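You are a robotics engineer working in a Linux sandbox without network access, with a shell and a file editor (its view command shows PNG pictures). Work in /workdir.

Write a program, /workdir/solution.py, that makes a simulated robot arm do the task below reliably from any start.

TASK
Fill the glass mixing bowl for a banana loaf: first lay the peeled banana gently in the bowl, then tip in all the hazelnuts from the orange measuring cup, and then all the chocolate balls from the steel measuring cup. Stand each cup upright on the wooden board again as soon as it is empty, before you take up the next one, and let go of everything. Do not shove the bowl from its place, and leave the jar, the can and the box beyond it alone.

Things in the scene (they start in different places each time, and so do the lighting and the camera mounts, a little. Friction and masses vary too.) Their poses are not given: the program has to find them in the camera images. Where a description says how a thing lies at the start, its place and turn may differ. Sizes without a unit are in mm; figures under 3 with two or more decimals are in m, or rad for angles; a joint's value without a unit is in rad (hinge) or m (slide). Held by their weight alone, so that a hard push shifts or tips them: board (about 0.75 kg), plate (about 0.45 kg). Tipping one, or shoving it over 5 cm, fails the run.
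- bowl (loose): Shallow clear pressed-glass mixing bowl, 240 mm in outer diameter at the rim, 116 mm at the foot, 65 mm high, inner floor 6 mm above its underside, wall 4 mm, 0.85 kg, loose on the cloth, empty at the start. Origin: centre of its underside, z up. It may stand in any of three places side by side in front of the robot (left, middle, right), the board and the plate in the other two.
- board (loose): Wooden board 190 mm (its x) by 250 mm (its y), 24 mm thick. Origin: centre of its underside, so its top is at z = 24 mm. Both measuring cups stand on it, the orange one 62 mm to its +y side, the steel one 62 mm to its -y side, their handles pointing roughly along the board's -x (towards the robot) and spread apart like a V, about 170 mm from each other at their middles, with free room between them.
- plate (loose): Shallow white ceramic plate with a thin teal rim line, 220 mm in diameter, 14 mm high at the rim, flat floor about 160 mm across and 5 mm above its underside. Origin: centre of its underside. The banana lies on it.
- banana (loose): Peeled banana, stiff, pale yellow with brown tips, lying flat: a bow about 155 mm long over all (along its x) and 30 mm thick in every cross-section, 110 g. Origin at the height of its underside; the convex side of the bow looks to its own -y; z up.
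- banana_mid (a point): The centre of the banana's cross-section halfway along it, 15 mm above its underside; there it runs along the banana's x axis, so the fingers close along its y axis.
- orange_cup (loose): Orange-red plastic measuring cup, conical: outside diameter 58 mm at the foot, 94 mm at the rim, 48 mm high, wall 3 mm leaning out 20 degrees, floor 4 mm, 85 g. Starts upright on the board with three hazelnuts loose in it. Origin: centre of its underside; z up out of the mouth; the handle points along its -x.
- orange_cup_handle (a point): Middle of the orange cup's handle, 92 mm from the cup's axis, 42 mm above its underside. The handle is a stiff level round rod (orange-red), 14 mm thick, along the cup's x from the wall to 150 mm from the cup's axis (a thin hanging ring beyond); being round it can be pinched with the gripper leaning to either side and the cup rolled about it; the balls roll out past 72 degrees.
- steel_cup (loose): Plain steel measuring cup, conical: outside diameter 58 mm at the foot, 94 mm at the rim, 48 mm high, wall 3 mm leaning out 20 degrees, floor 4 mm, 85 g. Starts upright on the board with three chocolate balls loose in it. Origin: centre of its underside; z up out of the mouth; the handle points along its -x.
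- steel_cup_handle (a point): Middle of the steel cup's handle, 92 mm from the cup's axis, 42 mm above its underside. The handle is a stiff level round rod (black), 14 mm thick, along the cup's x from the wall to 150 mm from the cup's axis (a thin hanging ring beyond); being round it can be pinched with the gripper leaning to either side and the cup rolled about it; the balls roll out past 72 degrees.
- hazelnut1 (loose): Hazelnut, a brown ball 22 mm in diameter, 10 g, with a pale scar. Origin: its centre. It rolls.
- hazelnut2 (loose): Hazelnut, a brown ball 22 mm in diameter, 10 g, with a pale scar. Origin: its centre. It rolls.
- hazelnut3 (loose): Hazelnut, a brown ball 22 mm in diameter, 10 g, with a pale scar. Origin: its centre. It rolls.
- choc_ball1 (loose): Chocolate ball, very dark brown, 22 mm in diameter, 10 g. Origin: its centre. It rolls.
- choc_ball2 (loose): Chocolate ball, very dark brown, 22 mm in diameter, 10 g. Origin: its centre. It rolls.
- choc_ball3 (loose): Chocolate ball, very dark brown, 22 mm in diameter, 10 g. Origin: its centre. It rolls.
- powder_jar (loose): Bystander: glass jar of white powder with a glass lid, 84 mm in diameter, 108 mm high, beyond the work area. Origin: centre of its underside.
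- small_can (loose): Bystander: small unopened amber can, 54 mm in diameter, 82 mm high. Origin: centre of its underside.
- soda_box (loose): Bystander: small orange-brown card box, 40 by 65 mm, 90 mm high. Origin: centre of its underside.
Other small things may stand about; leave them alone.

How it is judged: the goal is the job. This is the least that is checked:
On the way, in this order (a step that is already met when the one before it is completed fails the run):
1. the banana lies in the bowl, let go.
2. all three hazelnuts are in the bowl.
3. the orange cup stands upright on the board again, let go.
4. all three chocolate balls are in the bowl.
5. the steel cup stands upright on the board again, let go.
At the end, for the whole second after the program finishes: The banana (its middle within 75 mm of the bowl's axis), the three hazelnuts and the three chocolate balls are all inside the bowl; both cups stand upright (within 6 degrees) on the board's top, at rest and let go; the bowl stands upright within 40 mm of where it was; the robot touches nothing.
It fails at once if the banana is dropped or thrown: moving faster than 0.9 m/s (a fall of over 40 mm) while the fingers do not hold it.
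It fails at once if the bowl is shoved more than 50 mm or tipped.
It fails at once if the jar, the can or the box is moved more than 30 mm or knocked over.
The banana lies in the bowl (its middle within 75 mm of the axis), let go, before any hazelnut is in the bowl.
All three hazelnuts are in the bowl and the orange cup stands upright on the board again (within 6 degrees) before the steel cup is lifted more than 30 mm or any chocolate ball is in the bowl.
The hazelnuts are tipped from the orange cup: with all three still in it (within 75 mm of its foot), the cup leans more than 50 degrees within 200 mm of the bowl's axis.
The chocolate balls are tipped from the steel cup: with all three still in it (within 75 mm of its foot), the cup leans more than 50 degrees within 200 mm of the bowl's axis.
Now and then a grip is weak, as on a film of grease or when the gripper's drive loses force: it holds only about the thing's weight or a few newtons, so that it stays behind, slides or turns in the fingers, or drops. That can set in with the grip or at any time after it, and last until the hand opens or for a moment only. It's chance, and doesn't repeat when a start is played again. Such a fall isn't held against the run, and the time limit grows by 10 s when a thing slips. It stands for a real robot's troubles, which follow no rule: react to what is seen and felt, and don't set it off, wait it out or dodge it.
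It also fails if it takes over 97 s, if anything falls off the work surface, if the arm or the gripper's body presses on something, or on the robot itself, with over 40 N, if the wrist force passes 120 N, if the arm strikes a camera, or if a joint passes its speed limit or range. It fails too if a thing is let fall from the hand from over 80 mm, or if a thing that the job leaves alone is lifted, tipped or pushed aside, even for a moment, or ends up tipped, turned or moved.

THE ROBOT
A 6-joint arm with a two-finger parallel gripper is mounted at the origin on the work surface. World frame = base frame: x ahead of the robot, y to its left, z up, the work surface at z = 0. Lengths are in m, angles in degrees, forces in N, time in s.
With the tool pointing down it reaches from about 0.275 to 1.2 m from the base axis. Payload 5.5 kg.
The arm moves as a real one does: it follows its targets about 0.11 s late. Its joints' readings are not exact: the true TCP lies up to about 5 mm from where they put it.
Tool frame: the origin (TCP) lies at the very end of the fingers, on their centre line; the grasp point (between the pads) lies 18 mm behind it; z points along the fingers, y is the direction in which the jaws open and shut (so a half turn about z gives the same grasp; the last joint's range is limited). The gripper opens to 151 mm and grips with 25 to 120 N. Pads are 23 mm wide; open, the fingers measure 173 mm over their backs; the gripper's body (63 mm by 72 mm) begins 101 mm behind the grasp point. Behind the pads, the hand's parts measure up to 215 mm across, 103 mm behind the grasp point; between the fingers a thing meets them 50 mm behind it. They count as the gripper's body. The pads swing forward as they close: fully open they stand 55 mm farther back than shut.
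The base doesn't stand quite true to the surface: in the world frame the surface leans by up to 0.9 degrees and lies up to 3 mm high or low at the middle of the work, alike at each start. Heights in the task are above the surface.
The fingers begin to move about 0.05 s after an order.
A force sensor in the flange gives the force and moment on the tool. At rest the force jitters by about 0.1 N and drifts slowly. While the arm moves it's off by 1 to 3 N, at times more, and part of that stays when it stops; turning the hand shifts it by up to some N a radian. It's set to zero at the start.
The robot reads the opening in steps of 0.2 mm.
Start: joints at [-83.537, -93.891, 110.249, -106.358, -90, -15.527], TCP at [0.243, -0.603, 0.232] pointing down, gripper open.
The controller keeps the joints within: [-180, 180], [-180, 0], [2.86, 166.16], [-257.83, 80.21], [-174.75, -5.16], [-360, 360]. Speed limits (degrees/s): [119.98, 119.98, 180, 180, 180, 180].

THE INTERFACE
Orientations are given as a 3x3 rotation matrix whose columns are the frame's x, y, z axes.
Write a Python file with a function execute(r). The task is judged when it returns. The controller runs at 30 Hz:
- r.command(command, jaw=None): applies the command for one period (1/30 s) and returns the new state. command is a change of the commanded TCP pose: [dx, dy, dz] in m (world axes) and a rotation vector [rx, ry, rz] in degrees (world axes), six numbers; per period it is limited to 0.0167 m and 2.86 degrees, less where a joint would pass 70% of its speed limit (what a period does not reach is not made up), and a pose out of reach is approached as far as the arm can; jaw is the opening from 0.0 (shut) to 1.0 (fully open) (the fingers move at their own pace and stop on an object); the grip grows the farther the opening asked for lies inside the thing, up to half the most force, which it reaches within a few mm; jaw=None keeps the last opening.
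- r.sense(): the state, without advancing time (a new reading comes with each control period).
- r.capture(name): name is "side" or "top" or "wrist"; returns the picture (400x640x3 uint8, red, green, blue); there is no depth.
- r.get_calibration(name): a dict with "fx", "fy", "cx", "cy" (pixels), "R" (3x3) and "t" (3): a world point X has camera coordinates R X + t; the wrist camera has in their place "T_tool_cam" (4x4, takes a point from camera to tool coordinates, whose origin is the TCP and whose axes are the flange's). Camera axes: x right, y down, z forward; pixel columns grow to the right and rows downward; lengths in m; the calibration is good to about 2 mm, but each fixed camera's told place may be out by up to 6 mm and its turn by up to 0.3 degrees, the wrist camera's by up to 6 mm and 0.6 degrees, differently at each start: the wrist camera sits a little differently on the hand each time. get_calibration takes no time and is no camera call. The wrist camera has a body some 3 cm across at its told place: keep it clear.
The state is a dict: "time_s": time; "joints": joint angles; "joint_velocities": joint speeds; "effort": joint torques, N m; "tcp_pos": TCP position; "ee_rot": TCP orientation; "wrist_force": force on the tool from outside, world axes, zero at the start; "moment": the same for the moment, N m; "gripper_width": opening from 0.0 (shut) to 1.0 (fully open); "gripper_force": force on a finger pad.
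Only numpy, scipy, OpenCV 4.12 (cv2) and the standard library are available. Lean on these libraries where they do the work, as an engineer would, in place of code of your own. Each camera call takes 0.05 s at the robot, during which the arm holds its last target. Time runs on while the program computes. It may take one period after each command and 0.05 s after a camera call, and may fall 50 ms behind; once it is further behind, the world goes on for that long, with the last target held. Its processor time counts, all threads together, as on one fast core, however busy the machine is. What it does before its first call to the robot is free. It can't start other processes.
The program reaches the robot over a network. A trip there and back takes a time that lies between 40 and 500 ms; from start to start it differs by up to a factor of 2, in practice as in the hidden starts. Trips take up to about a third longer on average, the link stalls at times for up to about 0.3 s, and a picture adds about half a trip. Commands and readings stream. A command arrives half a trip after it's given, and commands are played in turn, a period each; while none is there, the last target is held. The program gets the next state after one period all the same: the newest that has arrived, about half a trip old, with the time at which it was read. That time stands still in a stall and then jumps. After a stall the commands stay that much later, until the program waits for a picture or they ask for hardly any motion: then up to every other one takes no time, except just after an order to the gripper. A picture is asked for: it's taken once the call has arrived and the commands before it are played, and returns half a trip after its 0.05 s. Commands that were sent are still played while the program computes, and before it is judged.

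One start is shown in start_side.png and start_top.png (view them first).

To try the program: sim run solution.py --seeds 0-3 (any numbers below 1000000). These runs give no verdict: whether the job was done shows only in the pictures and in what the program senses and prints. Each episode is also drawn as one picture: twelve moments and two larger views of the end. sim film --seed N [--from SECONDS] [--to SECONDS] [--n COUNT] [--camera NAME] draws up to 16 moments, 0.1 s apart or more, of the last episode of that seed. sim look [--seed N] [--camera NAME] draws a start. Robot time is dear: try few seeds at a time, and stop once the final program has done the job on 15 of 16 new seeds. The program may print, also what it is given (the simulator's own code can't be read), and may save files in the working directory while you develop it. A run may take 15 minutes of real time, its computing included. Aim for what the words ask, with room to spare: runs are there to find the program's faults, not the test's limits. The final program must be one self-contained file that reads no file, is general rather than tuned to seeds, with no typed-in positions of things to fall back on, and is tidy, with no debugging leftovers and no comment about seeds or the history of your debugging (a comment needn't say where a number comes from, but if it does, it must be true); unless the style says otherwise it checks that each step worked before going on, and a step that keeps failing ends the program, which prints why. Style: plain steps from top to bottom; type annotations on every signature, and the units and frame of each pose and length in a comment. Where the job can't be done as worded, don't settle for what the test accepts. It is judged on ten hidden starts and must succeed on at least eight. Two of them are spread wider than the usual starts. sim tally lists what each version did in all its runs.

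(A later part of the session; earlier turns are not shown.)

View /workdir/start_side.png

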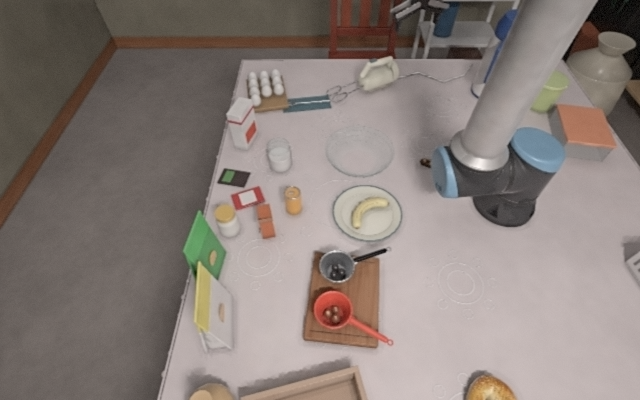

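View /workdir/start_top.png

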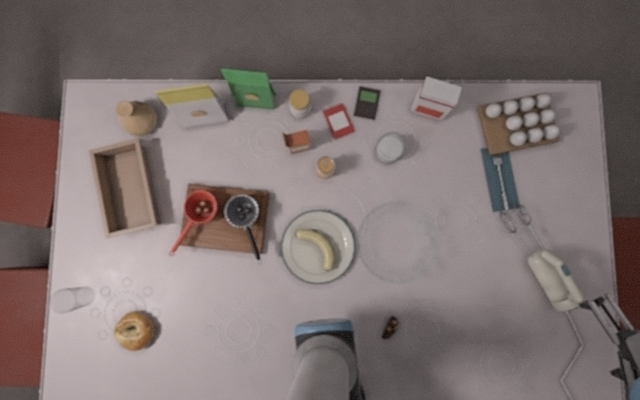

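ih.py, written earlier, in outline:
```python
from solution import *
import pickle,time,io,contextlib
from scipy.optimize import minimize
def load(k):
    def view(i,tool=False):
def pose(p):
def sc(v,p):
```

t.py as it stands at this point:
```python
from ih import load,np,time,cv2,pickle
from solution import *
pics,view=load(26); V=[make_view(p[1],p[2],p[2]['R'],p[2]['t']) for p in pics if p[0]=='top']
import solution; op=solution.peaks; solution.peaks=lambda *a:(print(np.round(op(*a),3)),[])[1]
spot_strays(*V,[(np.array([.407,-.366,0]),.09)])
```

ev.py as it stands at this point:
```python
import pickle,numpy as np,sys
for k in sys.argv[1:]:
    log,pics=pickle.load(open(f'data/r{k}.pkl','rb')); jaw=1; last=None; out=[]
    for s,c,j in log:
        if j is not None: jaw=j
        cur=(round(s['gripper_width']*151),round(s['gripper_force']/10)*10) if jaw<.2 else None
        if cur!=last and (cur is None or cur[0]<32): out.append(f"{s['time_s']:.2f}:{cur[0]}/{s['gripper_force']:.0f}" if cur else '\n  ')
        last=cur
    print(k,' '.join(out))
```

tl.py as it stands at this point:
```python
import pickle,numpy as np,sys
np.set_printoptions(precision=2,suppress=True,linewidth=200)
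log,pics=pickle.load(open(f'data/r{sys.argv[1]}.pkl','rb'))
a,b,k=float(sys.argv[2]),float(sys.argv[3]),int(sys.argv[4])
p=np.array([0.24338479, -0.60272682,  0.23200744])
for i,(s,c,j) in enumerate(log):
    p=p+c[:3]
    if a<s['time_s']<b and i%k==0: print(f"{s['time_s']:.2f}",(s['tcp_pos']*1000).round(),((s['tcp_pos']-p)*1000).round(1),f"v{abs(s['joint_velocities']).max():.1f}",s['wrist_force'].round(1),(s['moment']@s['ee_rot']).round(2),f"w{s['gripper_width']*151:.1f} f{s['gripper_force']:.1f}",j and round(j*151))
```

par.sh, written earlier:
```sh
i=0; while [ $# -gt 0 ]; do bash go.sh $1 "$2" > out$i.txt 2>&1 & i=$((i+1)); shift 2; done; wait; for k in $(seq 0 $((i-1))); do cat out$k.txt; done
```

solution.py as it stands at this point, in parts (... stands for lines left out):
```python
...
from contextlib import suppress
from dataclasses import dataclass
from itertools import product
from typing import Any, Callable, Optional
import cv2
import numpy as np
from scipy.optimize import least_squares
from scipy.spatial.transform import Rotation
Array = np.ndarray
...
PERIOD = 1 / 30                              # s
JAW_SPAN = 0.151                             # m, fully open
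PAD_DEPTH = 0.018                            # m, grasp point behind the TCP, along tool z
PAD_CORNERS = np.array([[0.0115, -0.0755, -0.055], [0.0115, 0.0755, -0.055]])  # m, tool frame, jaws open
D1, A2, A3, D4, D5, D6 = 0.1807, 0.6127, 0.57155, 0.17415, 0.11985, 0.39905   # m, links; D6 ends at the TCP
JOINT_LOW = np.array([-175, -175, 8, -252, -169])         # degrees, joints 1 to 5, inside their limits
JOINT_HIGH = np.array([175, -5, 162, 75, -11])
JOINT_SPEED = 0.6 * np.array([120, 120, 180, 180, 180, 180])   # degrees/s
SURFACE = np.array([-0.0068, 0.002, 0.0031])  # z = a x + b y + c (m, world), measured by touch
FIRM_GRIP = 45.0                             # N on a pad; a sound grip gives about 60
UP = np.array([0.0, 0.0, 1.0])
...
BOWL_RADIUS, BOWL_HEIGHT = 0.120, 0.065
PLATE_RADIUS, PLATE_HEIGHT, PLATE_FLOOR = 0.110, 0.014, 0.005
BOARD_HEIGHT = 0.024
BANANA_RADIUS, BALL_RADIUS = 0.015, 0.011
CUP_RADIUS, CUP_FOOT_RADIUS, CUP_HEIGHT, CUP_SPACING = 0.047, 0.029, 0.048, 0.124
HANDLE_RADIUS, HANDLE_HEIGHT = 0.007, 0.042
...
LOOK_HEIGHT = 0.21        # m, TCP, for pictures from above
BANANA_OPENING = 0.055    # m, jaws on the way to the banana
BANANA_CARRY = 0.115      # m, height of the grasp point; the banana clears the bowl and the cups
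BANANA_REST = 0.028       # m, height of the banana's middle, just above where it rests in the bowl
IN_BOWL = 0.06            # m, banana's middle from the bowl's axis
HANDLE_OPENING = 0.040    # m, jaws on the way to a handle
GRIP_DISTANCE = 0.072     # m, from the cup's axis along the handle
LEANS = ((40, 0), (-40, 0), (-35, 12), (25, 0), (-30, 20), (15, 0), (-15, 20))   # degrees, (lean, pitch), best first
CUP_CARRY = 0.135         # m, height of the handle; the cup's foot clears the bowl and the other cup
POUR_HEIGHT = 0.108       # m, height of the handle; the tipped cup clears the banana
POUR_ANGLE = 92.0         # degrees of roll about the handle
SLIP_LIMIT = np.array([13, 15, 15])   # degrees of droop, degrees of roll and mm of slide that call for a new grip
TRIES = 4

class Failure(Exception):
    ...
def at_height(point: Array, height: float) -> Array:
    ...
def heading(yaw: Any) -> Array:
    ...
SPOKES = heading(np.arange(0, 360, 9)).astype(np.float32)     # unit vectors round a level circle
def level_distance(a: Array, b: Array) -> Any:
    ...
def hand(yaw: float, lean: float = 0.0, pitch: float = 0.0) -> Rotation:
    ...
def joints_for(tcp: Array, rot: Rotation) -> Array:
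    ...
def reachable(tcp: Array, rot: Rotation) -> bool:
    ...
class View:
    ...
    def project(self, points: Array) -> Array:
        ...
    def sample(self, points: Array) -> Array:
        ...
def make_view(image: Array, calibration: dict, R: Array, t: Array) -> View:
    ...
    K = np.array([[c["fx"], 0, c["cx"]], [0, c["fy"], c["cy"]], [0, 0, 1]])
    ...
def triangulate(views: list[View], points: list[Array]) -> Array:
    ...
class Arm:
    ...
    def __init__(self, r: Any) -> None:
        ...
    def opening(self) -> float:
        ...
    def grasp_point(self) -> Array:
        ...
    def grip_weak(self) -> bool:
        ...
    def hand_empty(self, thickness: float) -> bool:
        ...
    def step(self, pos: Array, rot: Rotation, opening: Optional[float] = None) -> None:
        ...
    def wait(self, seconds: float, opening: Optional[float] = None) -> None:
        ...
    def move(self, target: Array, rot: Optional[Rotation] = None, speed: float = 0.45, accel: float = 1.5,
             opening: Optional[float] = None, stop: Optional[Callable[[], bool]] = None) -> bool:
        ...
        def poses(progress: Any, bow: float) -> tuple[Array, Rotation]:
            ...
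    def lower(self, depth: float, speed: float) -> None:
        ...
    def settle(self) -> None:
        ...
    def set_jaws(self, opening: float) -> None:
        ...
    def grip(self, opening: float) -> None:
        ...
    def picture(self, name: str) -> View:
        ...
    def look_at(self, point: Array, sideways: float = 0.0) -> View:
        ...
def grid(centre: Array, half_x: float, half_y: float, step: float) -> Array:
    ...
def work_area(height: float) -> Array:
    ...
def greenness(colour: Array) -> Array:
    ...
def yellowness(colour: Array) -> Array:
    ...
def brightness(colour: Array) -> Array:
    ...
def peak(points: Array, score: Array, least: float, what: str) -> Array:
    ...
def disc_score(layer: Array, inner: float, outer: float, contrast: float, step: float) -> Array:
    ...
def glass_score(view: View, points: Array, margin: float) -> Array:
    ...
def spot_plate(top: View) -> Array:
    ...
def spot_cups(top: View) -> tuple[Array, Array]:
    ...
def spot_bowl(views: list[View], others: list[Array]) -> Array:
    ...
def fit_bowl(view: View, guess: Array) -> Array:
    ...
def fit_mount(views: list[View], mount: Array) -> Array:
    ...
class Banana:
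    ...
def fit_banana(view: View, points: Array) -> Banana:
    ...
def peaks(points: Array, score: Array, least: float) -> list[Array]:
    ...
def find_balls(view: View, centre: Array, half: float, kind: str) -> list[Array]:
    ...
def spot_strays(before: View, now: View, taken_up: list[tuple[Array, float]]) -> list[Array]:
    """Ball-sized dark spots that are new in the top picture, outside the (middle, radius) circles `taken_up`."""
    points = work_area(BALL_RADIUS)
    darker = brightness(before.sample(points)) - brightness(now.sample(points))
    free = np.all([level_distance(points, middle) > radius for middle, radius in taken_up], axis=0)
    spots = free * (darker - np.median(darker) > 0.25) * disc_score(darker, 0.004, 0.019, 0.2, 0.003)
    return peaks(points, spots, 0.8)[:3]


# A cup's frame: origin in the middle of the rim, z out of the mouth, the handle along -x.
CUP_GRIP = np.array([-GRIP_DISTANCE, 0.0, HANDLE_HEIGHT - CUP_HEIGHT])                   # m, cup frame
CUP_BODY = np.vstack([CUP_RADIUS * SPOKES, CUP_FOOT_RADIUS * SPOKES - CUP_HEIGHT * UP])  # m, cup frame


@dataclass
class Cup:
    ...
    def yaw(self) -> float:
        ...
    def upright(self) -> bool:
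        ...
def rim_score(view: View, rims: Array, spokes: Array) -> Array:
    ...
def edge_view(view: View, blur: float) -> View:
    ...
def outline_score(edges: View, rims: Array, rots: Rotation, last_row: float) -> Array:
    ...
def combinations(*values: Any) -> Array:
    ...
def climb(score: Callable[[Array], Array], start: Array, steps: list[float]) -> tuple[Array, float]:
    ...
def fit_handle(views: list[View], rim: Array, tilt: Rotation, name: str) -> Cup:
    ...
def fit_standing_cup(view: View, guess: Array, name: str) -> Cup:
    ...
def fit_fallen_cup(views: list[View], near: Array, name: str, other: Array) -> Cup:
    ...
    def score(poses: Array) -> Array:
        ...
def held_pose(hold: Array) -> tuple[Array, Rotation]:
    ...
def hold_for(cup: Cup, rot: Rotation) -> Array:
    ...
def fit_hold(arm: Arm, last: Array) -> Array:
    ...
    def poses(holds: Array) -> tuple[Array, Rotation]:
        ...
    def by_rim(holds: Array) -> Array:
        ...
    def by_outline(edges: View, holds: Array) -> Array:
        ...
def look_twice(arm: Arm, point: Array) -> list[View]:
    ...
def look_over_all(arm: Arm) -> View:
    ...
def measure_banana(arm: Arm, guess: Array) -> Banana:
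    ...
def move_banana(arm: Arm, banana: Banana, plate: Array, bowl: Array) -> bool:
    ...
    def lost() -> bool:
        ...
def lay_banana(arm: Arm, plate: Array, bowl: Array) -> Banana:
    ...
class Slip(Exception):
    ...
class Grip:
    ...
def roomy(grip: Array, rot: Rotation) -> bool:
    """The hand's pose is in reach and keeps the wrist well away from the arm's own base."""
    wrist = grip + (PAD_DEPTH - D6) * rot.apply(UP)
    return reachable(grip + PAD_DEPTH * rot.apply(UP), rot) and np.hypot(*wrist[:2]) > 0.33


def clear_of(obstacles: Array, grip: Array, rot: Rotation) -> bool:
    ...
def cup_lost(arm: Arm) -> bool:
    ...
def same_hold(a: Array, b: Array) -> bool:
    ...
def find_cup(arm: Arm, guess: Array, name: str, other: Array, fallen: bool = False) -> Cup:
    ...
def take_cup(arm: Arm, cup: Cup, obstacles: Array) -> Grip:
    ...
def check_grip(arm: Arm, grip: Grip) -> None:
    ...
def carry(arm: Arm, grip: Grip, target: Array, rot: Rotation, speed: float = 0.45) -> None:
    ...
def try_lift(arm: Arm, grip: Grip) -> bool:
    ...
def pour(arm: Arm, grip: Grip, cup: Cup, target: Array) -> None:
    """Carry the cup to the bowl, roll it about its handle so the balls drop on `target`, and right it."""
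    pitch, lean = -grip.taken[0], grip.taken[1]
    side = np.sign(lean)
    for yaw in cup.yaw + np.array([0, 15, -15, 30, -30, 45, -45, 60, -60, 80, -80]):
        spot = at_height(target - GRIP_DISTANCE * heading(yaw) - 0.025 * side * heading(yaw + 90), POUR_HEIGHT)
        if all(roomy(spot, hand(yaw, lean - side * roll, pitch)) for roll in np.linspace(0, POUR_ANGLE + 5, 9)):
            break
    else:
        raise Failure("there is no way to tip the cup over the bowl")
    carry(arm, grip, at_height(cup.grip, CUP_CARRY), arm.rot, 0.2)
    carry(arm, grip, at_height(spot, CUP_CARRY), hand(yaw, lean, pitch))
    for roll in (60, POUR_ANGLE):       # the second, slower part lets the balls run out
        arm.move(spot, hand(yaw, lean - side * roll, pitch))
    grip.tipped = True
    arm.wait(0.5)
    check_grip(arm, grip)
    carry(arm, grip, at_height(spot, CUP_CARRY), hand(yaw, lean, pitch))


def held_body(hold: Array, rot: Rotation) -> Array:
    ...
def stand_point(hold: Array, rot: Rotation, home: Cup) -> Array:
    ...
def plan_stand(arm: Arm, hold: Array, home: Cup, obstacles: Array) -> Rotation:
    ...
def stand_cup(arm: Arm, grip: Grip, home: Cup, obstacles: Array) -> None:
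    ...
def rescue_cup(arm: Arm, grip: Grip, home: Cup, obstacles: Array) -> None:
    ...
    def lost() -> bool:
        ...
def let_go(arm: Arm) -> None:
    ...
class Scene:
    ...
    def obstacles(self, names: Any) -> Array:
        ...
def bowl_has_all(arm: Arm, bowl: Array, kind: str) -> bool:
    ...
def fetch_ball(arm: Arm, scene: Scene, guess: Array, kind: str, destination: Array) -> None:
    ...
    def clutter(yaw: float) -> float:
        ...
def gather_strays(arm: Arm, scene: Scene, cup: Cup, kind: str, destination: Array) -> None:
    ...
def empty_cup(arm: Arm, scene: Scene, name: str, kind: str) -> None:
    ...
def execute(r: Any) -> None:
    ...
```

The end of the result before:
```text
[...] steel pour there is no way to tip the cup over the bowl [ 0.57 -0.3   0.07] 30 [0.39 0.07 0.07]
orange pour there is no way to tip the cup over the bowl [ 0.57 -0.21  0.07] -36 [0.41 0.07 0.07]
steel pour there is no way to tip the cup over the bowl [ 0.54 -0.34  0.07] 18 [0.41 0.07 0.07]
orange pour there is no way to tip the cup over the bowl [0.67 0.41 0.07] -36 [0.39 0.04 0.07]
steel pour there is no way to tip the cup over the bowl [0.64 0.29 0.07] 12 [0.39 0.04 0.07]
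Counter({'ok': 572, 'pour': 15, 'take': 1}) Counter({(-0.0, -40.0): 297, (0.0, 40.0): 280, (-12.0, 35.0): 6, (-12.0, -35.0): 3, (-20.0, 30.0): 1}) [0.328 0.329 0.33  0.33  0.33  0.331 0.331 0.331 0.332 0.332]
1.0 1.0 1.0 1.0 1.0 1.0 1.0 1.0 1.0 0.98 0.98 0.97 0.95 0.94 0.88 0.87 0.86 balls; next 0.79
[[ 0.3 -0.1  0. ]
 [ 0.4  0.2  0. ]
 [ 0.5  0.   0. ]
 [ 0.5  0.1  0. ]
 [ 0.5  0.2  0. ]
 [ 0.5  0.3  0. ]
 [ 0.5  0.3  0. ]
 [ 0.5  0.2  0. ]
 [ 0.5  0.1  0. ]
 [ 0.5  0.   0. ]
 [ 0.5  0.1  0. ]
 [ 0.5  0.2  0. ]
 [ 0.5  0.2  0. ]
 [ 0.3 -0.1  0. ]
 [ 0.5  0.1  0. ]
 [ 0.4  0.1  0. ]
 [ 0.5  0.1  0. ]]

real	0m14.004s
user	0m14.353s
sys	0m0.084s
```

```bash
cd /workdir; python3 - <<'E'
s=open('solution.py').read()
a=s.index('    points = work_area(BALL_RADIUS)'); b=s.index("# A cup's frame")
s=s[:a]+'''    points = work_area(BALL_RADIUS)
    darker = brightness(before.sample(points)) - brightness(now.sample(points))
    darker -= np.median(darker)
    ring = cv2.circle(np.zeros((17, 17), np.float32), (8, 8), 7, 1.0, 2)      # 21 mm radius
    score = cv2.blur(darker, (4, 4)) - 2 * cv2.filter2D(np.abs(darker), -1, ring / ring.sum())
    score[level_distance(points, np.zeros(3)) < 0.28] = 0
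    eye = -now.R.T @ now.t
    for middle, radius in taken_up:
        hidden = eye + (middle - eye) * (eye[2] - BALL_RADIUS) / (eye[2] - middle[2])
        score[level_distance(points, hidden) < radius] = 0
    return peaks(points, score, 0.2)[:3]


'''+s[b:]
s=s.replace('''    wrist = grip + (PAD_DEPTH - D6) * rot.apply(UP)
    return reachable(grip + PAD_DEPTH * rot.apply(UP), rot) and np.hypot(*wrist[:2]) > 0.33''','''    fingers = rot.apply(UP)
    wrist = grip + (PAD_DEPTH - D6) * fingers
    return reachable(grip + PAD_DEPTH * fingers, rot) and np.hypot(*wrist[:2]) > 0.305 + 0.04 * np.hypot(*fingers[:2])''')
s=s.replace('''    for yaw in cup.yaw + np.array([0, 15, -15, 30, -30, 45, -45, 60, -60, 80, -80]):
        spot = at_height(target - GRIP''','''    for outward, yaw in product((0.0, 0.02, 0.04), cup.yaw + np.array([0, 15, -15, 30, -30, 45, -45, 60, -60])):
        over = target + [outward, 0, 0]       # a bowl close to the base is poured into on its far side
        spot = at_height(over - GRIP''')
s=s.replace("(25, 0), (-30, 20), (15, 0), (-15, 20))   # degrees, (lean, pitch), best first","(25, 0), (-25, 0), (-30, 20), (15, 0), (-15, 20))").replace("LEANS = ","# (lean, pitch) of the hand on a handle, in degrees, best first\nLEANS = ")
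open('solution.py','w').write(s)
E
python3 mock.py;  cat > t.py <<'E'
from ih import load,np,time,cv2,pickle
from solution import *
pics,view=load(26); V=[make_view(p[1],p[2],p[2]['R'],p[2]['t']) for p in pics if p[0]=='top']
print(np.round(spot_strays(*V,[(np.array([.407,-.366,0.065]),.09),(np.array([.497,.286,.072]),.059),(np.array([.5,.151,.072]),.059)]+[(np.array([.49,y,.066]),.025) for y in np.arange(-.02,.1,.01)]),3).tolist())
E
python3 t.py; time bash par.sh 5 "(3,2.8,0.25,13.9)" 20 "(3,5.2,99,13.8)" 23 "(1,1.7,0.4,45)" 22 "(2,2.4,0.6,24)" | grep -v "^    hold"
```

```text
steel take there is no way to reach the handle [ 0.69 -0.05  0.07] 42 [ 0.65 -0.24  0.06]
Counter({'ok': 587, 'take': 1}) Counter({(-0.0, -40.0): 297, (0.0, 40.0): 280, (-12.0, 35.0): 6, (-12.0, -35.0): 3, (-20.0, 30.0): 1}) [0.313 0.313 0.315 0.316 0.316 0.316 0.316 0.317 0.319 0.323]
0.9 balls; next 0.11
[[0.316, -0.056, 0.011]]
seed 5: stopped at 97.01 s: out of time (97.01 s, 0.93 s of it while the program computed)
  peaks (forces smoothed over 0.04 s; joint_speed as a share of its limit): {'wrist_N': 16.61, 'joint_speed': 0.6}
  printed:
    mount [-6.1 -1.5 -0.3] [-0.   0.7  0.  -0.7]
    the bowl's rim 0.93 [ 0.407  -0.366   0.0646]
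    banana height 0.019016219440497542
    the orange cup's handle 0.75 [  0.4382   0.3264   0.0663 -33.75  ]
    take [ -0. -40.   0.   0.] [0.438 0.326 0.066] 0.0
    stand 0 0 False [-0.001 -0.001  0.   ]
    touched [0.00642805 0.00962025 0.06509264]
    the orange cup's handle 0.75 [  0.438    0.3255   0.0663 -33.    ]
    1.0 1.0 0.83 balls; next 0.0
    the steel cup's handle 0.92 [ 0.433   0.128   0.0661 30.    ]
    take [-0. 40.  0.  0.] [0.433 0.128 0.066] 0.0
    far hold [ 88.  123.   11.5   0. ] 0.54 46.3
    the steel cup slipped in the fingers; putting it down
    far hold [ 88.  123.    8.5   0. ] 0.53 47.7
    stand 30 40 False [ 0.044 -0.009  0.049]
    far hold [ 88.  123.   -0.5   0. ] 0.49 50.1
    touched [-0.00495335 -0.01495788  0.11040155]
    the steel cup's handle 0.98 [4.916e-01 8.160e-02 6.610e-02 8.100e+01]
    0.88 balls; next 0.07
    looking for one of the chocolate balls on the table
    0.7 balls; next 0.04
    0.67 balls; next 0.15
    ball [ 0.3174 -0.0641  0.0118] 45.0
    take [ 0. 40.  0.  0.] [0.492 0.082 0.066] 0.0
    stand 0 0 False [-0.001  0.001 -0.   ]
    touched [ 0.00578509 -0.01002007  0.06578018]
    the steel cup's handle 0.91 [ 0.4357  0.1302  0.0661 30.75  ]
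    0.47 0.45 balls; next 0.27
    0.53 0.48 balls; next 0.28
    0.51 0.42 balls; next 0.26
    balls; next 0.08
    0.49 0.47 balls; next 0.26
    0.54 0.47 balls; next 0.27
    record 31
seed 5 drawn, picture: /workdir/pics/film_44_5.png
1 run
seed 20: ran (68.8 s, 0.84 s of it while the program computed)
  peaks (forces smoothed over 0.04 s; joint_speed as a share of its limit): {'wrist_N': 15.18, 'joint_speed': 0.59}
  printed:
    mount [-2.2 -0.1  4.4] [-0.  -0.5  0.   0.5]
    the bowl's rim 0.79 [0.505  0.242  0.0652]
    banana height 0.021783679989871567
    the orange cup's handle 0.63 [  0.4946  -0.1951   0.0649 -30.75  ]
    take [ -0. -40.   0.   0.] [ 0.495 -0.195  0.065] 0.0
    stand 0 0 False [-0.002 -0.003  0.   ]
    touched [0.00591575 0.00994348 0.06563703]
    the orange cup's handle 0.63 [  0.4935  -0.1984   0.0648 -30.75  ]
    1.0 0.99 0.87 balls; next 0.0
    the steel cup's handle 0.86 [ 0.4792 -0.3791  0.0647 18.75  ]
    take [-0. 40.  0.  0.] [ 0.479 -0.379  0.065] 0.0
    far hold [ 49.5 -30.    1.5   0. ] 0.5 47.5
    the steel cup slipped in the fingers; putting it down
    far hold [ 65. -54.  -1.   0.] 0.46 49.1
    stand 5 0 True [0.048 0.058 0.048]
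    far hold [ 65.5 -53.    2.    0. ] 0.48 51.8
    touched [-0.00462083  0.01361254  0.11731484]
    the steel cup's handle 0.77 [  0.4945  -0.2958   0.0646 -46.5   ]
    0.39 balls; next 0.14
    0.39 balls; next 0.1
    0.34 balls; next 0.14
    balls; next 0.06
    0.4 balls; next 0.13
    0.4 balls; next 0.1
    0.34 balls; next 0.14
    stopped: there is no way to reach the handle
    record 29
seed 20 drawn, picture: /workdir/pics/film_43_20.png
1 run
seed 23: ran (65.17 s, 0.21 s of it while the program computed)
  peaks (forces smoothed over 0.04 s; joint_speed as a share of its limit): {'wrist_N': 18.51, 'joint_speed': 0.6}
  printed:
    mount [-0.5 -0.7  7.1] [ 0.   0.8 -0.  -0.8]
    the bowl's rim 0.94 [ 0.528  -0.292   0.0639]
    banana height 0.019119531796473577
    touched [0.         0.         0.05038673]
    the orange cup's handle 0.78 [  0.5318   0.3854   0.0658 -34.5   ]
    take [ -0. -40.   0.   0.] [0.532 0.385 0.066] 0.0
    stand 0 0 False [-0.001 -0.001 -0.   ]
    touched [0.00655342 0.00953529 0.07474038]
    the orange cup's handle 0.75 [  0.5252   0.3827   0.0658 -39.    ]
    1.0 1.0 1.0 balls; next 0.0
    the steel cup's handle 0.94 [ 0.5208  0.189   0.0656 26.25  ]
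    take [-0. 40.  0.  0.] [0.521 0.189 0.066] 0.0
    stand 0 0 False [-0.001  0.002 -0.   ]
    touched [ 0.00511736 -0.01037698  0.06598356]
    the steel cup's handle 0.95 [ 0.5204  0.1911  0.0656 27.75  ]
    0.61 0.54 0.44 0.29 balls; next 0.23
    done: the bowl is filled and both cups stand on the board
    record 28
seed 23 drawn, picture: /workdir/pics/film_45_23.png
1 run
seed 22: ran (85.33 s, 0.84 s of it while the program computed)
  peaks (forces smoothed over 0.04 s; joint_speed as a share of its limit): {'wrist_N': 14.06, 'joint_speed': 0.6}
  printed:
    mount [-0.1 -0.9  0.3] [ 0. -1.  0.  1.]
    the bowl's rim 0.74 [0.523 0.196 0.065]
    banana height 0.01709489182452935
    the orange cup's handle 0.75 [  0.4341  -0.1886   0.0653 -36.    ]
    take [ -0. -40.   0.   0.] [ 0.434 -0.189  0.065] 0.0
    far hold [ 85. -80.  15.   0.] 0.32 21.5
    the orange cup slipped in the fingers; putting it down
    the orange cup 0.48 [ 5.09100e-01 -9.10000e-03  5.25000e-02  2.35765e+01 -5.42450e+01]
    the orange cup's handle 0.9 [ 5.321e-01 -7.460e-02  3.240e-02  9.675e+01]
    the orange cup does not stand on the board; taking it again
    take [-14.  73.   0.   0.] [ 0.532 -0.075  0.032] 0.0
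    stand 10 0 False [0.004 0.009 0.001]
    touched [-0.00588807 -0.01493637  0.06406403]
    the orange cup's handle 0.73 [  0.4381  -0.1982   0.0653 -29.25  ]
    balls; next 0.06
    take [ -0. -40.   0.   0.] [ 0.438 -0.198  0.065] 0.0
    stand 0 0 False [ 0.002  0.002 -0.   ]
    touched [0.00680078 0.00936047 0.06535827]
    the orange cup's handle 0.75 [  0.4348  -0.1879   0.0653 -36.75  ]
    0.99 0.99 0.98 balls; next 0.0
    the steel cup's handle 0.86 [ 0.4115 -0.3826  0.0652 24.75  ]
    take [-0. 40.  0.  0.] [ 0.412 -0.383  0.065] 0.0
    stand 0 0 False [-0.     0.001 -0.   ]
    touched [ 0.00484397 -0.01050738  0.06566839]
    the steel cup's handle 0.88 [ 0.4121 -0.3825  0.0652 25.5   ]
    0.6 0.52 0.47 balls; next 0.26
    done: the bowl is filled and both cups stand on the board
    record 30
seed 22 drawn, picture: /workdir/pics/film_46_22.png
1 run

real	2m17.032s
user	0m0.176s
sys	0m0.048s
```

```bash
cd /workdir; python3 ev.py 28 31; python3 - <<'E'
import pickle,cv2,numpy as np
ims=[]
for k,ts in ((31,(63,68,70,99)),(29,(47.5,51.8,58,99)),(28,(14,32,36,99))):
    log,pics=pickle.load(open(f'data/r{k}.pkl','rb'))
    ims+=[cv2.resize(min(pics,key=lambda p:abs(p[3]['time_s']-t))[1][...,::-1],None,fx=.75,fy=.75) for t in ts]
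cv2.imwrite('w.png',np.vstack([np.hstack(ims[i:i+4]) for i in (0,4,8)]))
E
python3 tl.py 28 10 13 4; sim film --seed 5 --from 63 --to 70 --n 12 --camera wrist
```

View /workdir/w.png

```text
28 7.30:29/57 9.17:30/34 9.67:28/0 9.70:23/0 9.73:17/0 9.77:15/0 
   21.98:27/0 22.01:22/0 22.04:16/1 22.07:12/34 22.11:10/61 
   45.23:27/0 45.26:22/0 45.29:16/0 45.33:12/32 45.36:10/62 
  
31 7.28:29/58 
   18.67:27/0 18.70:22/0 18.73:16/0 18.76:13/19 18.80:10/61 
   42.73:27/0 42.77:22/0 42.79:18/0 42.83:12/32 42.87:10/62 45.85:12/25 45.88:14/3 46.12:12/36 46.15:11/60 
   65.71:27/0 65.74:22/1 65.78:17/46 65.81:16/61 68.47:18/30 68.51:23/0 68.54:29/0 68.58:30/0 
   71.38:27/0 71.41:22/0 71.44:16/0 71.47:12/32 71.51:10/62 
  
10.13 [ 520. -303.   87.] [ 0.  -0.   2.4] v1.6 [-2.1  3.8  0.1] [-0.01  0.03 -0.13] w15.0 f0.0 None
10.27 [ 520. -303.   86.] [ 0.  -0.   2.4] v1.5 [-1.8  3.4  0.3] [-0.01  0.03 -0.13] w15.0 f0.0 None
10.40 [ 520. -303.   84.] [0.  0.  2.4] v1.5 [-1.9  3.6  0.1] [-0.    0.03 -0.14] w15.0 f0.0 None
10.53 [ 520. -303.   82.] [0.  0.  2.4] v1.4 [-2.1  3.4  0.3] [ 0.    0.03 -0.11] w15.0 f0.0 None
10.67 [ 520. -303.   81.] [ 0.  -0.   2.4] v1.5 [-2.3  3.5  0.7] [ 0.01  0.03 -0.14] w15.0 f0.0 None
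10.80 [ 520. -303.   79.] [0.  0.  2.4] v1.5 [-2.2  3.5 -0.1] [ 0.01  0.04 -0.13] w15.0 f0.0 None
10.93 [ 520. -303.   78.] [0.  0.  2.4] v1.5 [-1.9  3.4  0.1] [-0.01  0.04 -0.13] w15.0 f0.0 None
11.07 [ 520. -303.   76.] [0.  0.  2.4] v1.5 [-2.2  3.3  0.1] [-0.    0.03 -0.1 ] w15.0 f0.0 None
11.20 [ 520. -303.   74.] [ 0.  -0.   2.4] v1.6 [-2.1  3.2  0.3] [ 0.01  0.02 -0.13] w15.0 f0.0 None
11.33 [ 520. -303.   73.] [ 0.  -0.   2.4] v1.5 [-2.5  3.4  0.7] [ 0.    0.03 -0.13] w15.0 f0.0 None
11.47 [ 520. -303.   71.] [ 0.  -0.   2.4] v1.7 [-1.7  3.6  0. ] [ 0.01  0.03 -0.12] w15.0 f0.0 None
11.60 [ 520. -303.   70.] [ 0.  -0.   2.4] v1.5 [-1.9  3.1  0.5] [ 0.01  0.03 -0.13] w15.0 f0.0 None
11.73 [ 520. -303.   68.] [ 0.  -0.   2.4] v1.3 [-2.   3.6  0.3] [ 0.    0.04 -0.14] w15.0 f0.0 None
11.87 [ 520. -303.   66.] [ 0.  -0.   2.4] v1.6 [-1.8  3.5  0.6] [ 0.    0.03 -0.14] w15.0 f0.0 None
12.00 [ 520. -303.   65.] [ 0.  -0.   2.4] v1.6 [-2.3  3.4  0.4] [ 0.01  0.03 -0.12] w15.0 f0.0 None
12.13 [ 520. -303.   63.] [ 0.  -0.   2.4] v1.5 [-2.2  3.7  0.3] [ 0.02  0.03 -0.14] w15.0 f0.0 None
12.27 [ 520. -303.   62.] [ 0.  -0.   2.4] v1.3 [-2.3  3.6  0.4] [-0.01  0.03 -0.13] w15.0 f0.0 None
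12.40 [ 520. -303.   60.] [ 0.  -0.   2.4] v1.6 [-1.9  3.6  0.4] [-0.01  0.03 -0.12] w15.0 f0.0 None
12.53 [ 520. -303.   58.] [ 0.  -0.   2.4] v1.5 [-1.9  3.6  0.2] [-0.01  0.04 -0.13] w15.0 f0.0 None
12.67 [ 520. -303.   57.] [ 0.  -0.   2.4] v1.2 [-2.   3.   0.1] [ 0.    0.03 -0.13] w15.0 f0.0 None
12.80 [ 520. -303.   55.] [ 0.  -0.   2.4] v1.6 [-2.   3.5  0.1] [-0.01  0.03 -0.14] w15.0 f0.0 None
12.93 [ 520. -303.   54.] [-0.  -0.   2.4] v1.4 [-2.4  3.5  0.3] [-0.01  0.04 -0.14] w15.0 f0.0 None
picture: /workdir/pics/part_1_5.png
```

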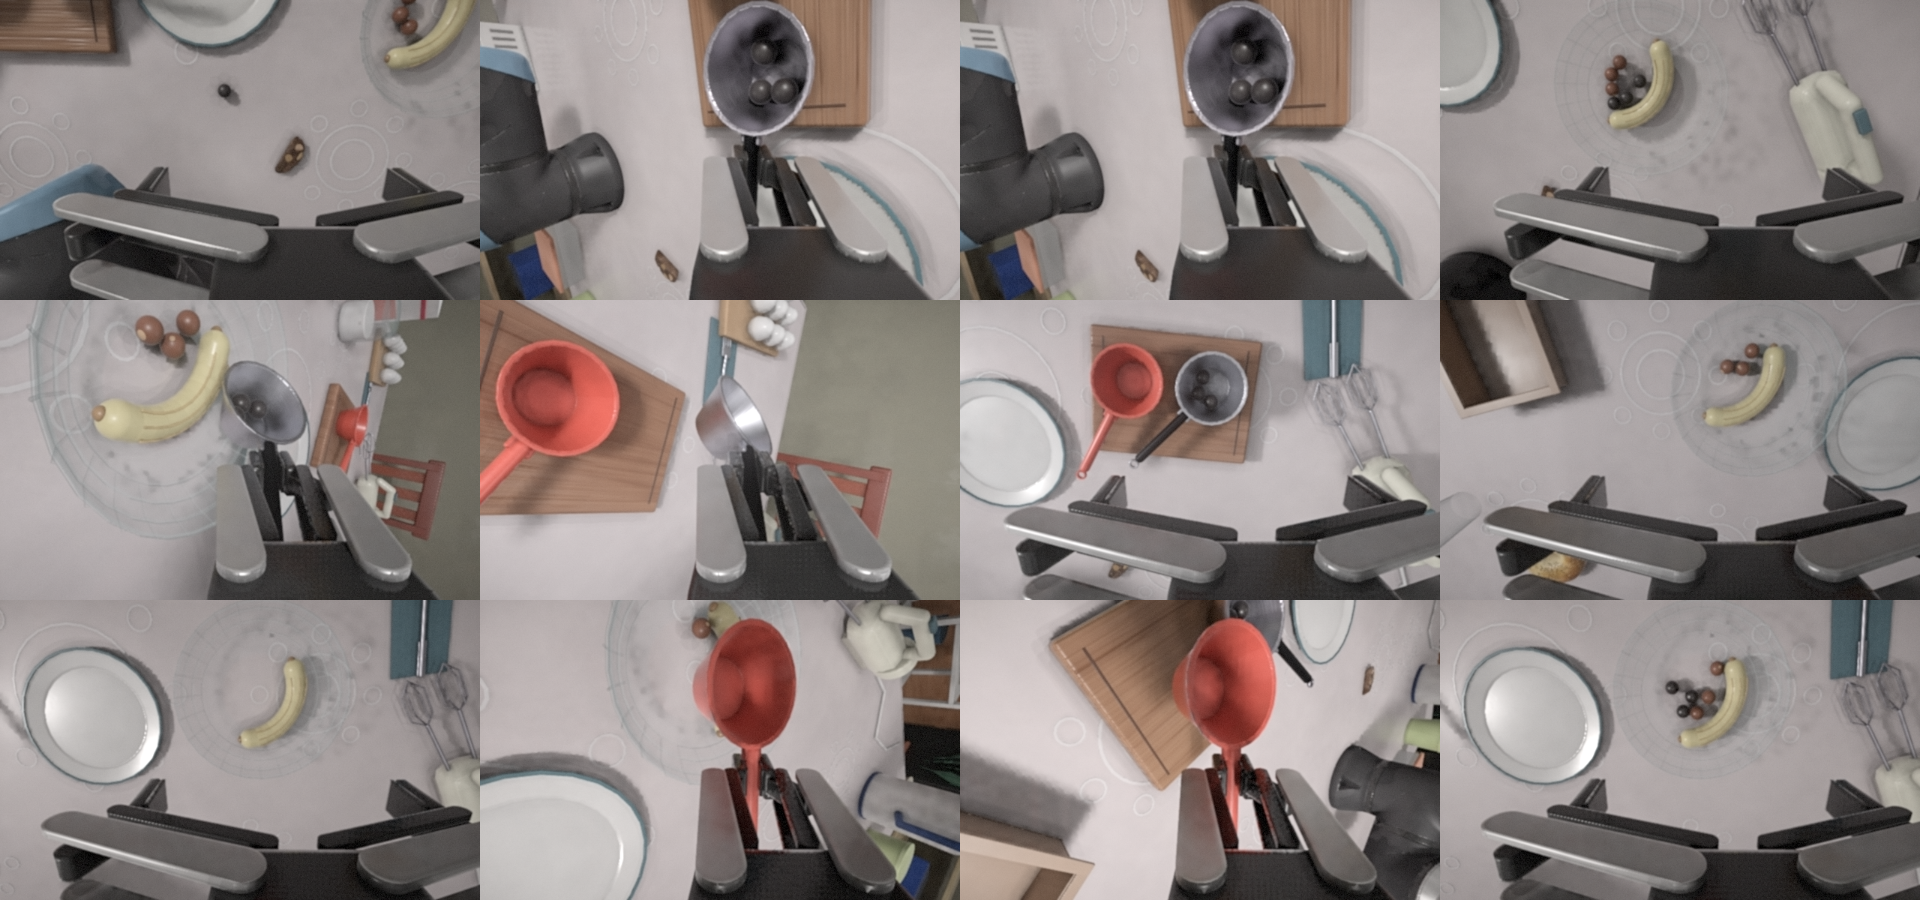

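```bash
cd /workdir; cat > t.py <<'E'
from ih import load,np,time,cv2,pickle
from solution import *
import solution,io,contextlib
np.set_printoptions(precision=2,suppress=True,linewidth=200)
S=[(k,-1,3) for k in (2,3,4,5,8,10,14,16,18,27,28,30)]+[(31,i,3) for i in (-1,-2,-4,-5)]+[(15,-1,2)]+[(29,i,0) for i in (-1,-2,-3)]
ims=[]
for k,i,n in S:
    pics,view=load(k); v=view(i); p=pics[i][3]['tcp_pos']+[.04,0,0]
    with contextlib.redirect_stdout(io.StringIO()):
        p=fit_banana(v,grid(at_height(p,.028),.13,.2,.0015)).centroid; c=at_height(p,.02); nuts=find_balls(v,c,.1,'hazelnuts')
    points=grid(c,.1,.1,.001)
    colour=v.sample(points); red, dark = (np.median(layer) - layer for layer in (greenness(colour), brightness(colour)))
    like=(red < 0.12) & (dark > 0.45)
    disc = cv2.getStructuringElement(cv2.MORPH_ELLIPSE, (19, 19)).astype(np.float32); disc/=disc.sum()
    gx,gy=np.gradient(cv2.GaussianBlur(dark,(0,0),.7)); res=[]
    for eps,pw in ((.015,4),(.005,8)):
      mag=np.hypot(gx,gy)+eps
      F=np.pad(np.dstack([gx/mag,gy/mag]),((12,12),(12,12),(0,0))); s=0
      for d in SPOKES[:,:2]:
        a,b=12+np.rint(d*10.7).astype(int); s=s+np.clip(-F[a:a+200,b:b+200]@d,0,1)**pw/40
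      sc=cv2.filter2D(like.astype(np.float32), -1, disc); score=s*sc; out=[]
      for q in nuts: score[level_distance(points,q)<.0195]=0
      im=cv2.resize(np.clip(colour[...,::-1]*1.3,0,255).astype(np.uint8)[30:170,30:170],None,fx=2,fy=2)
      for m in range(5):
        j=np.unravel_index(score.argmax(),score.shape); out.append(score[j]); score[level_distance(points,points[j])<.019]=0; cv2.putText(im,str(m),(int(j[1]*2)-64,int(j[0]*2)-56),0,.4,(0,255,0))
      res.append(np.array(out))
    ims.append(im); print(k,n,len(nuts),*res)
ims.append(im*0)
cv2.imwrite('w.png',np.vstack([np.hstack(ims[i:i+7]) for i in (0,7,14)]))
E
python3 t.py
```

View /workdir/w.png

```text
2 3 3 [0.59 0.58 0.57 0.16 0.06] [0.62 0.61 0.6  0.15 0.07]
3 3 3 [0.63 0.45 0.36 0.19 0.09] [0.66 0.46 0.36 0.19 0.09]
4 3 3 [0.51 0.39 0.33 0.16 0.15] [0.55 0.4  0.32 0.15 0.15]
5 3 3 [0.48 0.4  0.39 0.14 0.13] [0.48 0.39 0.38 0.14 0.13]
8 3 3 [0.65 0.59 0.46 0.19 0.11] [0.69 0.62 0.46 0.16 0.12]
10 3 3 [0.63 0.39 0.37 0.06 0.04] [0.62 0.4  0.38 0.06 0.03]
14 3 3 [0.42 0.42 0.34 0.11 0.04] [0.48 0.47 0.37 0.1  0.04]
16 3 3 [0.57 0.53 0.4  0.21 0.11] [0.56 0.54 0.41 0.2  0.09]
18 3 3 [0.51 0.49 0.45 0.16 0.11] [0.51 0.48 0.44 0.14 0.11]
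27 3 3 [0.54 0.52 0.43 0.14 0.09] [0.55 0.5  0.43 0.15 0.09]
28 3 3 [0.62 0.56 0.43 0.29 0.17] [0.67 0.58 0.42 0.29 0.16]
30 3 3 [0.6  0.52 0.47 0.26 0.11] [0.62 0.53 0.46 0.25 0.1 ]
31 3 3 [0.53 0.47 0.27 0.08 0.07] [0.52 0.48 0.29 0.08 0.07]
31 3 3 [0.49 0.49 0.25 0.09 0.09] [0.5  0.5  0.26 0.1  0.09]
31 3 3 [0.51 0.41 0.26 0.1  0.08] [0.52 0.42 0.26 0.1  0.09]
31 3 3 [0.53 0.49 0.28 0.08 0.07] [0.52 0.49 0.27 0.07 0.07]
15 2 3 [0.61 0.49 0.2  0.1  0.04] [0.63 0.51 0.18 0.08 0.04]
29 0 3 [0.34 0.05 0.04 0.03 0.03] [0.34 0.05 0.04 0.03 0.02]
29 0 3 [0.26 0.1  0.08 0.08 0.04] [0.26 0.09 0.08 0.08 0.04]
29 0 3 [0.25 0.09 0.07 0.04 0.04] [0.24 0.08 0.07 0.05 0.03]
```

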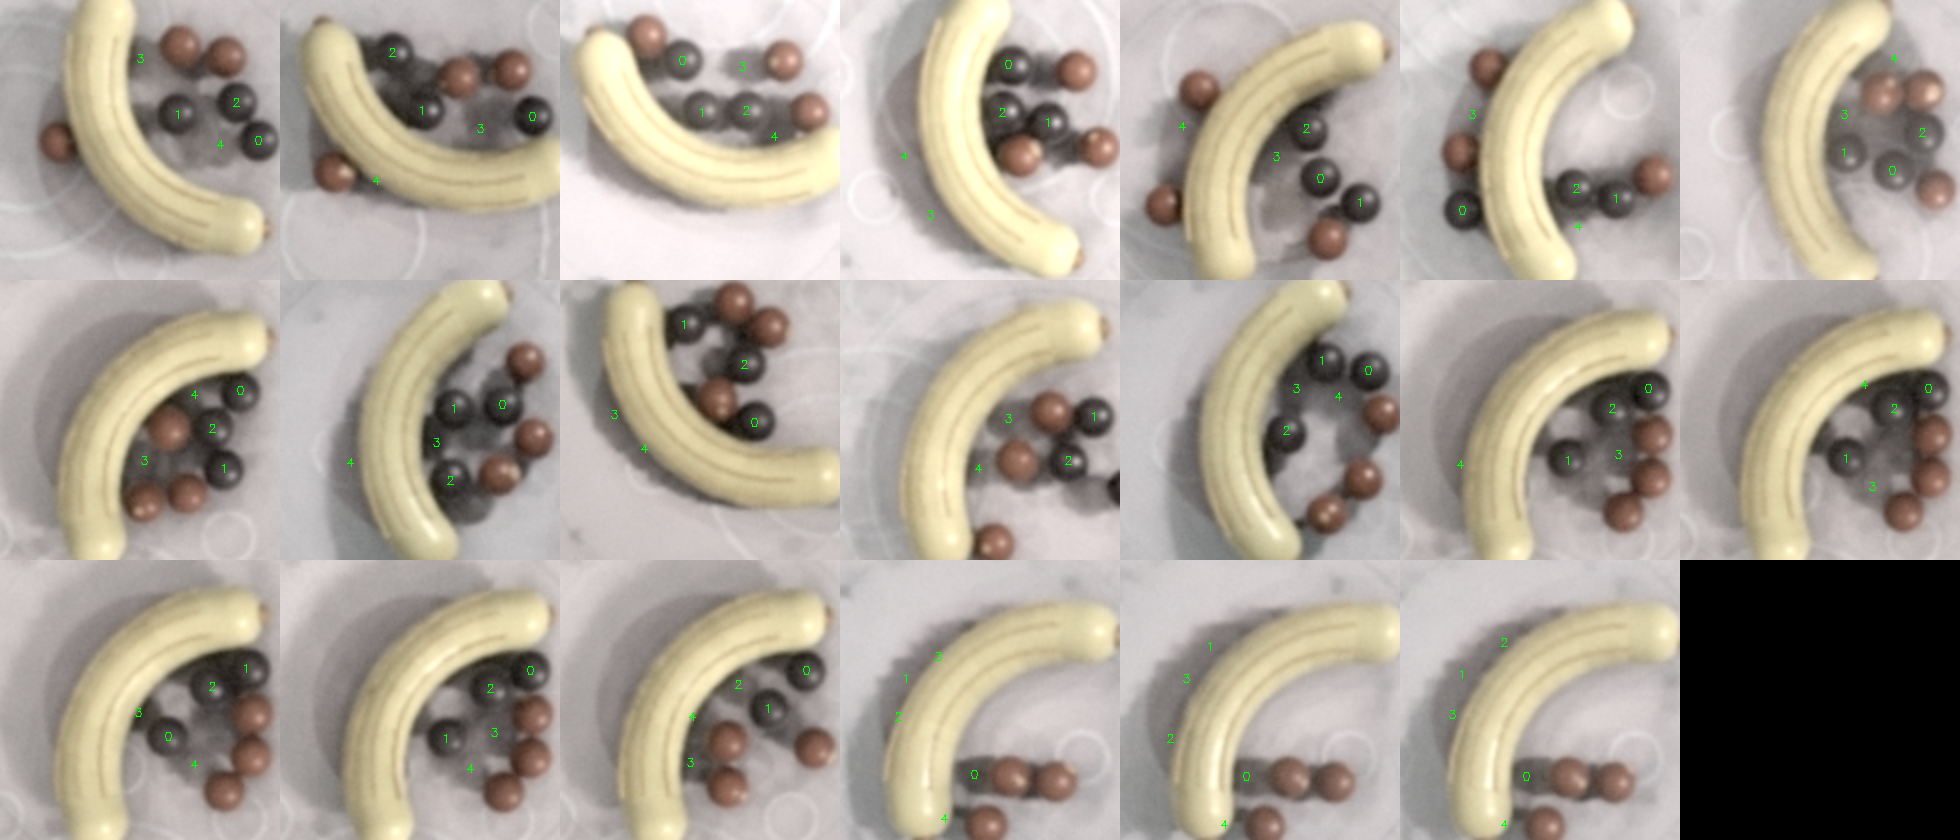

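```bash
cd /workdir; python3 - <<'E'
s=open('t.py').read()
s=s.replace("for eps,pw in ((.015,4),(.005,8)):","el=lambda n:cv2.getStructuringElement(cv2.MORPH_ELLIPSE,(n,n)); gl=cv2.dilate(cv2.morphologyEx(cv2.GaussianBlur(dark,(0,0),.8),cv2.MORPH_BLACKHAT,el(9)),el(13))\n    for eps,pw in ((.015,4),):")
s=s.replace("out.append(score[j])","out.append((score[j],gl[j]))").replace("res.append(np.array(out))","res+=list(np.array(out).T)")
open('t.py','w').write(s)
E
python3 t.py
```

```text
2 3 3 [0.59 0.58 0.57 0.16 0.06] [0.31 0.31 0.5  0.08 0.08]
3 3 3 [0.63 0.45 0.36 0.19 0.09] [0.42 0.7  0.64 0.08 0.04]
4 3 3 [0.51 0.39 0.33 0.16 0.15] [0.36 0.43 0.44 0.06 0.04]
5 3 3 [0.48 0.4  0.39 0.14 0.13] [0.6  0.71 0.72 0.01 0.05]
8 3 3 [0.65 0.59 0.46 0.19 0.11] [0.39 0.46 0.44 0.06 0.05]
10 3 3 [0.63 0.39 0.37 0.06 0.04] [0.32 0.53 0.56 0.05 0.09]
14 3 3 [0.42 0.42 0.34 0.11 0.04] [0.33 0.42 0.31 0.1  0.04]
16 3 3 [0.57 0.53 0.4  0.21 0.11] [0.35 0.44 0.5  0.16 0.32]
18 3 3 [0.51 0.49 0.45 0.16 0.11] [0.59 0.59 0.71 0.18 0.02]
27 3 3 [0.54 0.52 0.43 0.14 0.09] [0.48 0.67 0.59 0.02 0.03]
28 3 3 [0.62 0.56 0.43 0.29 0.17] [0.47 0.59 0.81 0.11 0.11]
30 3 3 [0.6  0.52 0.47 0.26 0.11] [0.36 0.59 0.55 0.08 0.07]
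31 3 3 [0.53 0.47 0.27 0.08 0.07] [0.35 0.32 0.58 0.07 0.12]
31 3 3 [0.49 0.49 0.25 0.09 0.09] [0.37 0.44 0.19 0.07 0.09]
31 3 3 [0.51 0.41 0.26 0.1  0.08] [0.41 0.53 0.17 0.13 0.11]
31 3 3 [0.53 0.49 0.28 0.08 0.07] [0.34 0.33 0.23 0.11 0.09]
15 2 3 [0.61 0.49 0.2  0.1  0.04] [0.38 0.4  0.14 0.25 0.1 ]
29 0 3 [0.34 0.05 0.04 0.03 0.03] [0.05 0.02 0.02 0.02 0.03]
29 0 3 [0.26 0.1  0.08 0.08 0.04] [0.07 0.02 0.02 0.08 0.05]
29 0 3 [0.25 0.09 0.07 0.04 0.04] [0.07 0.02 0.03 0.05 0.04]
```

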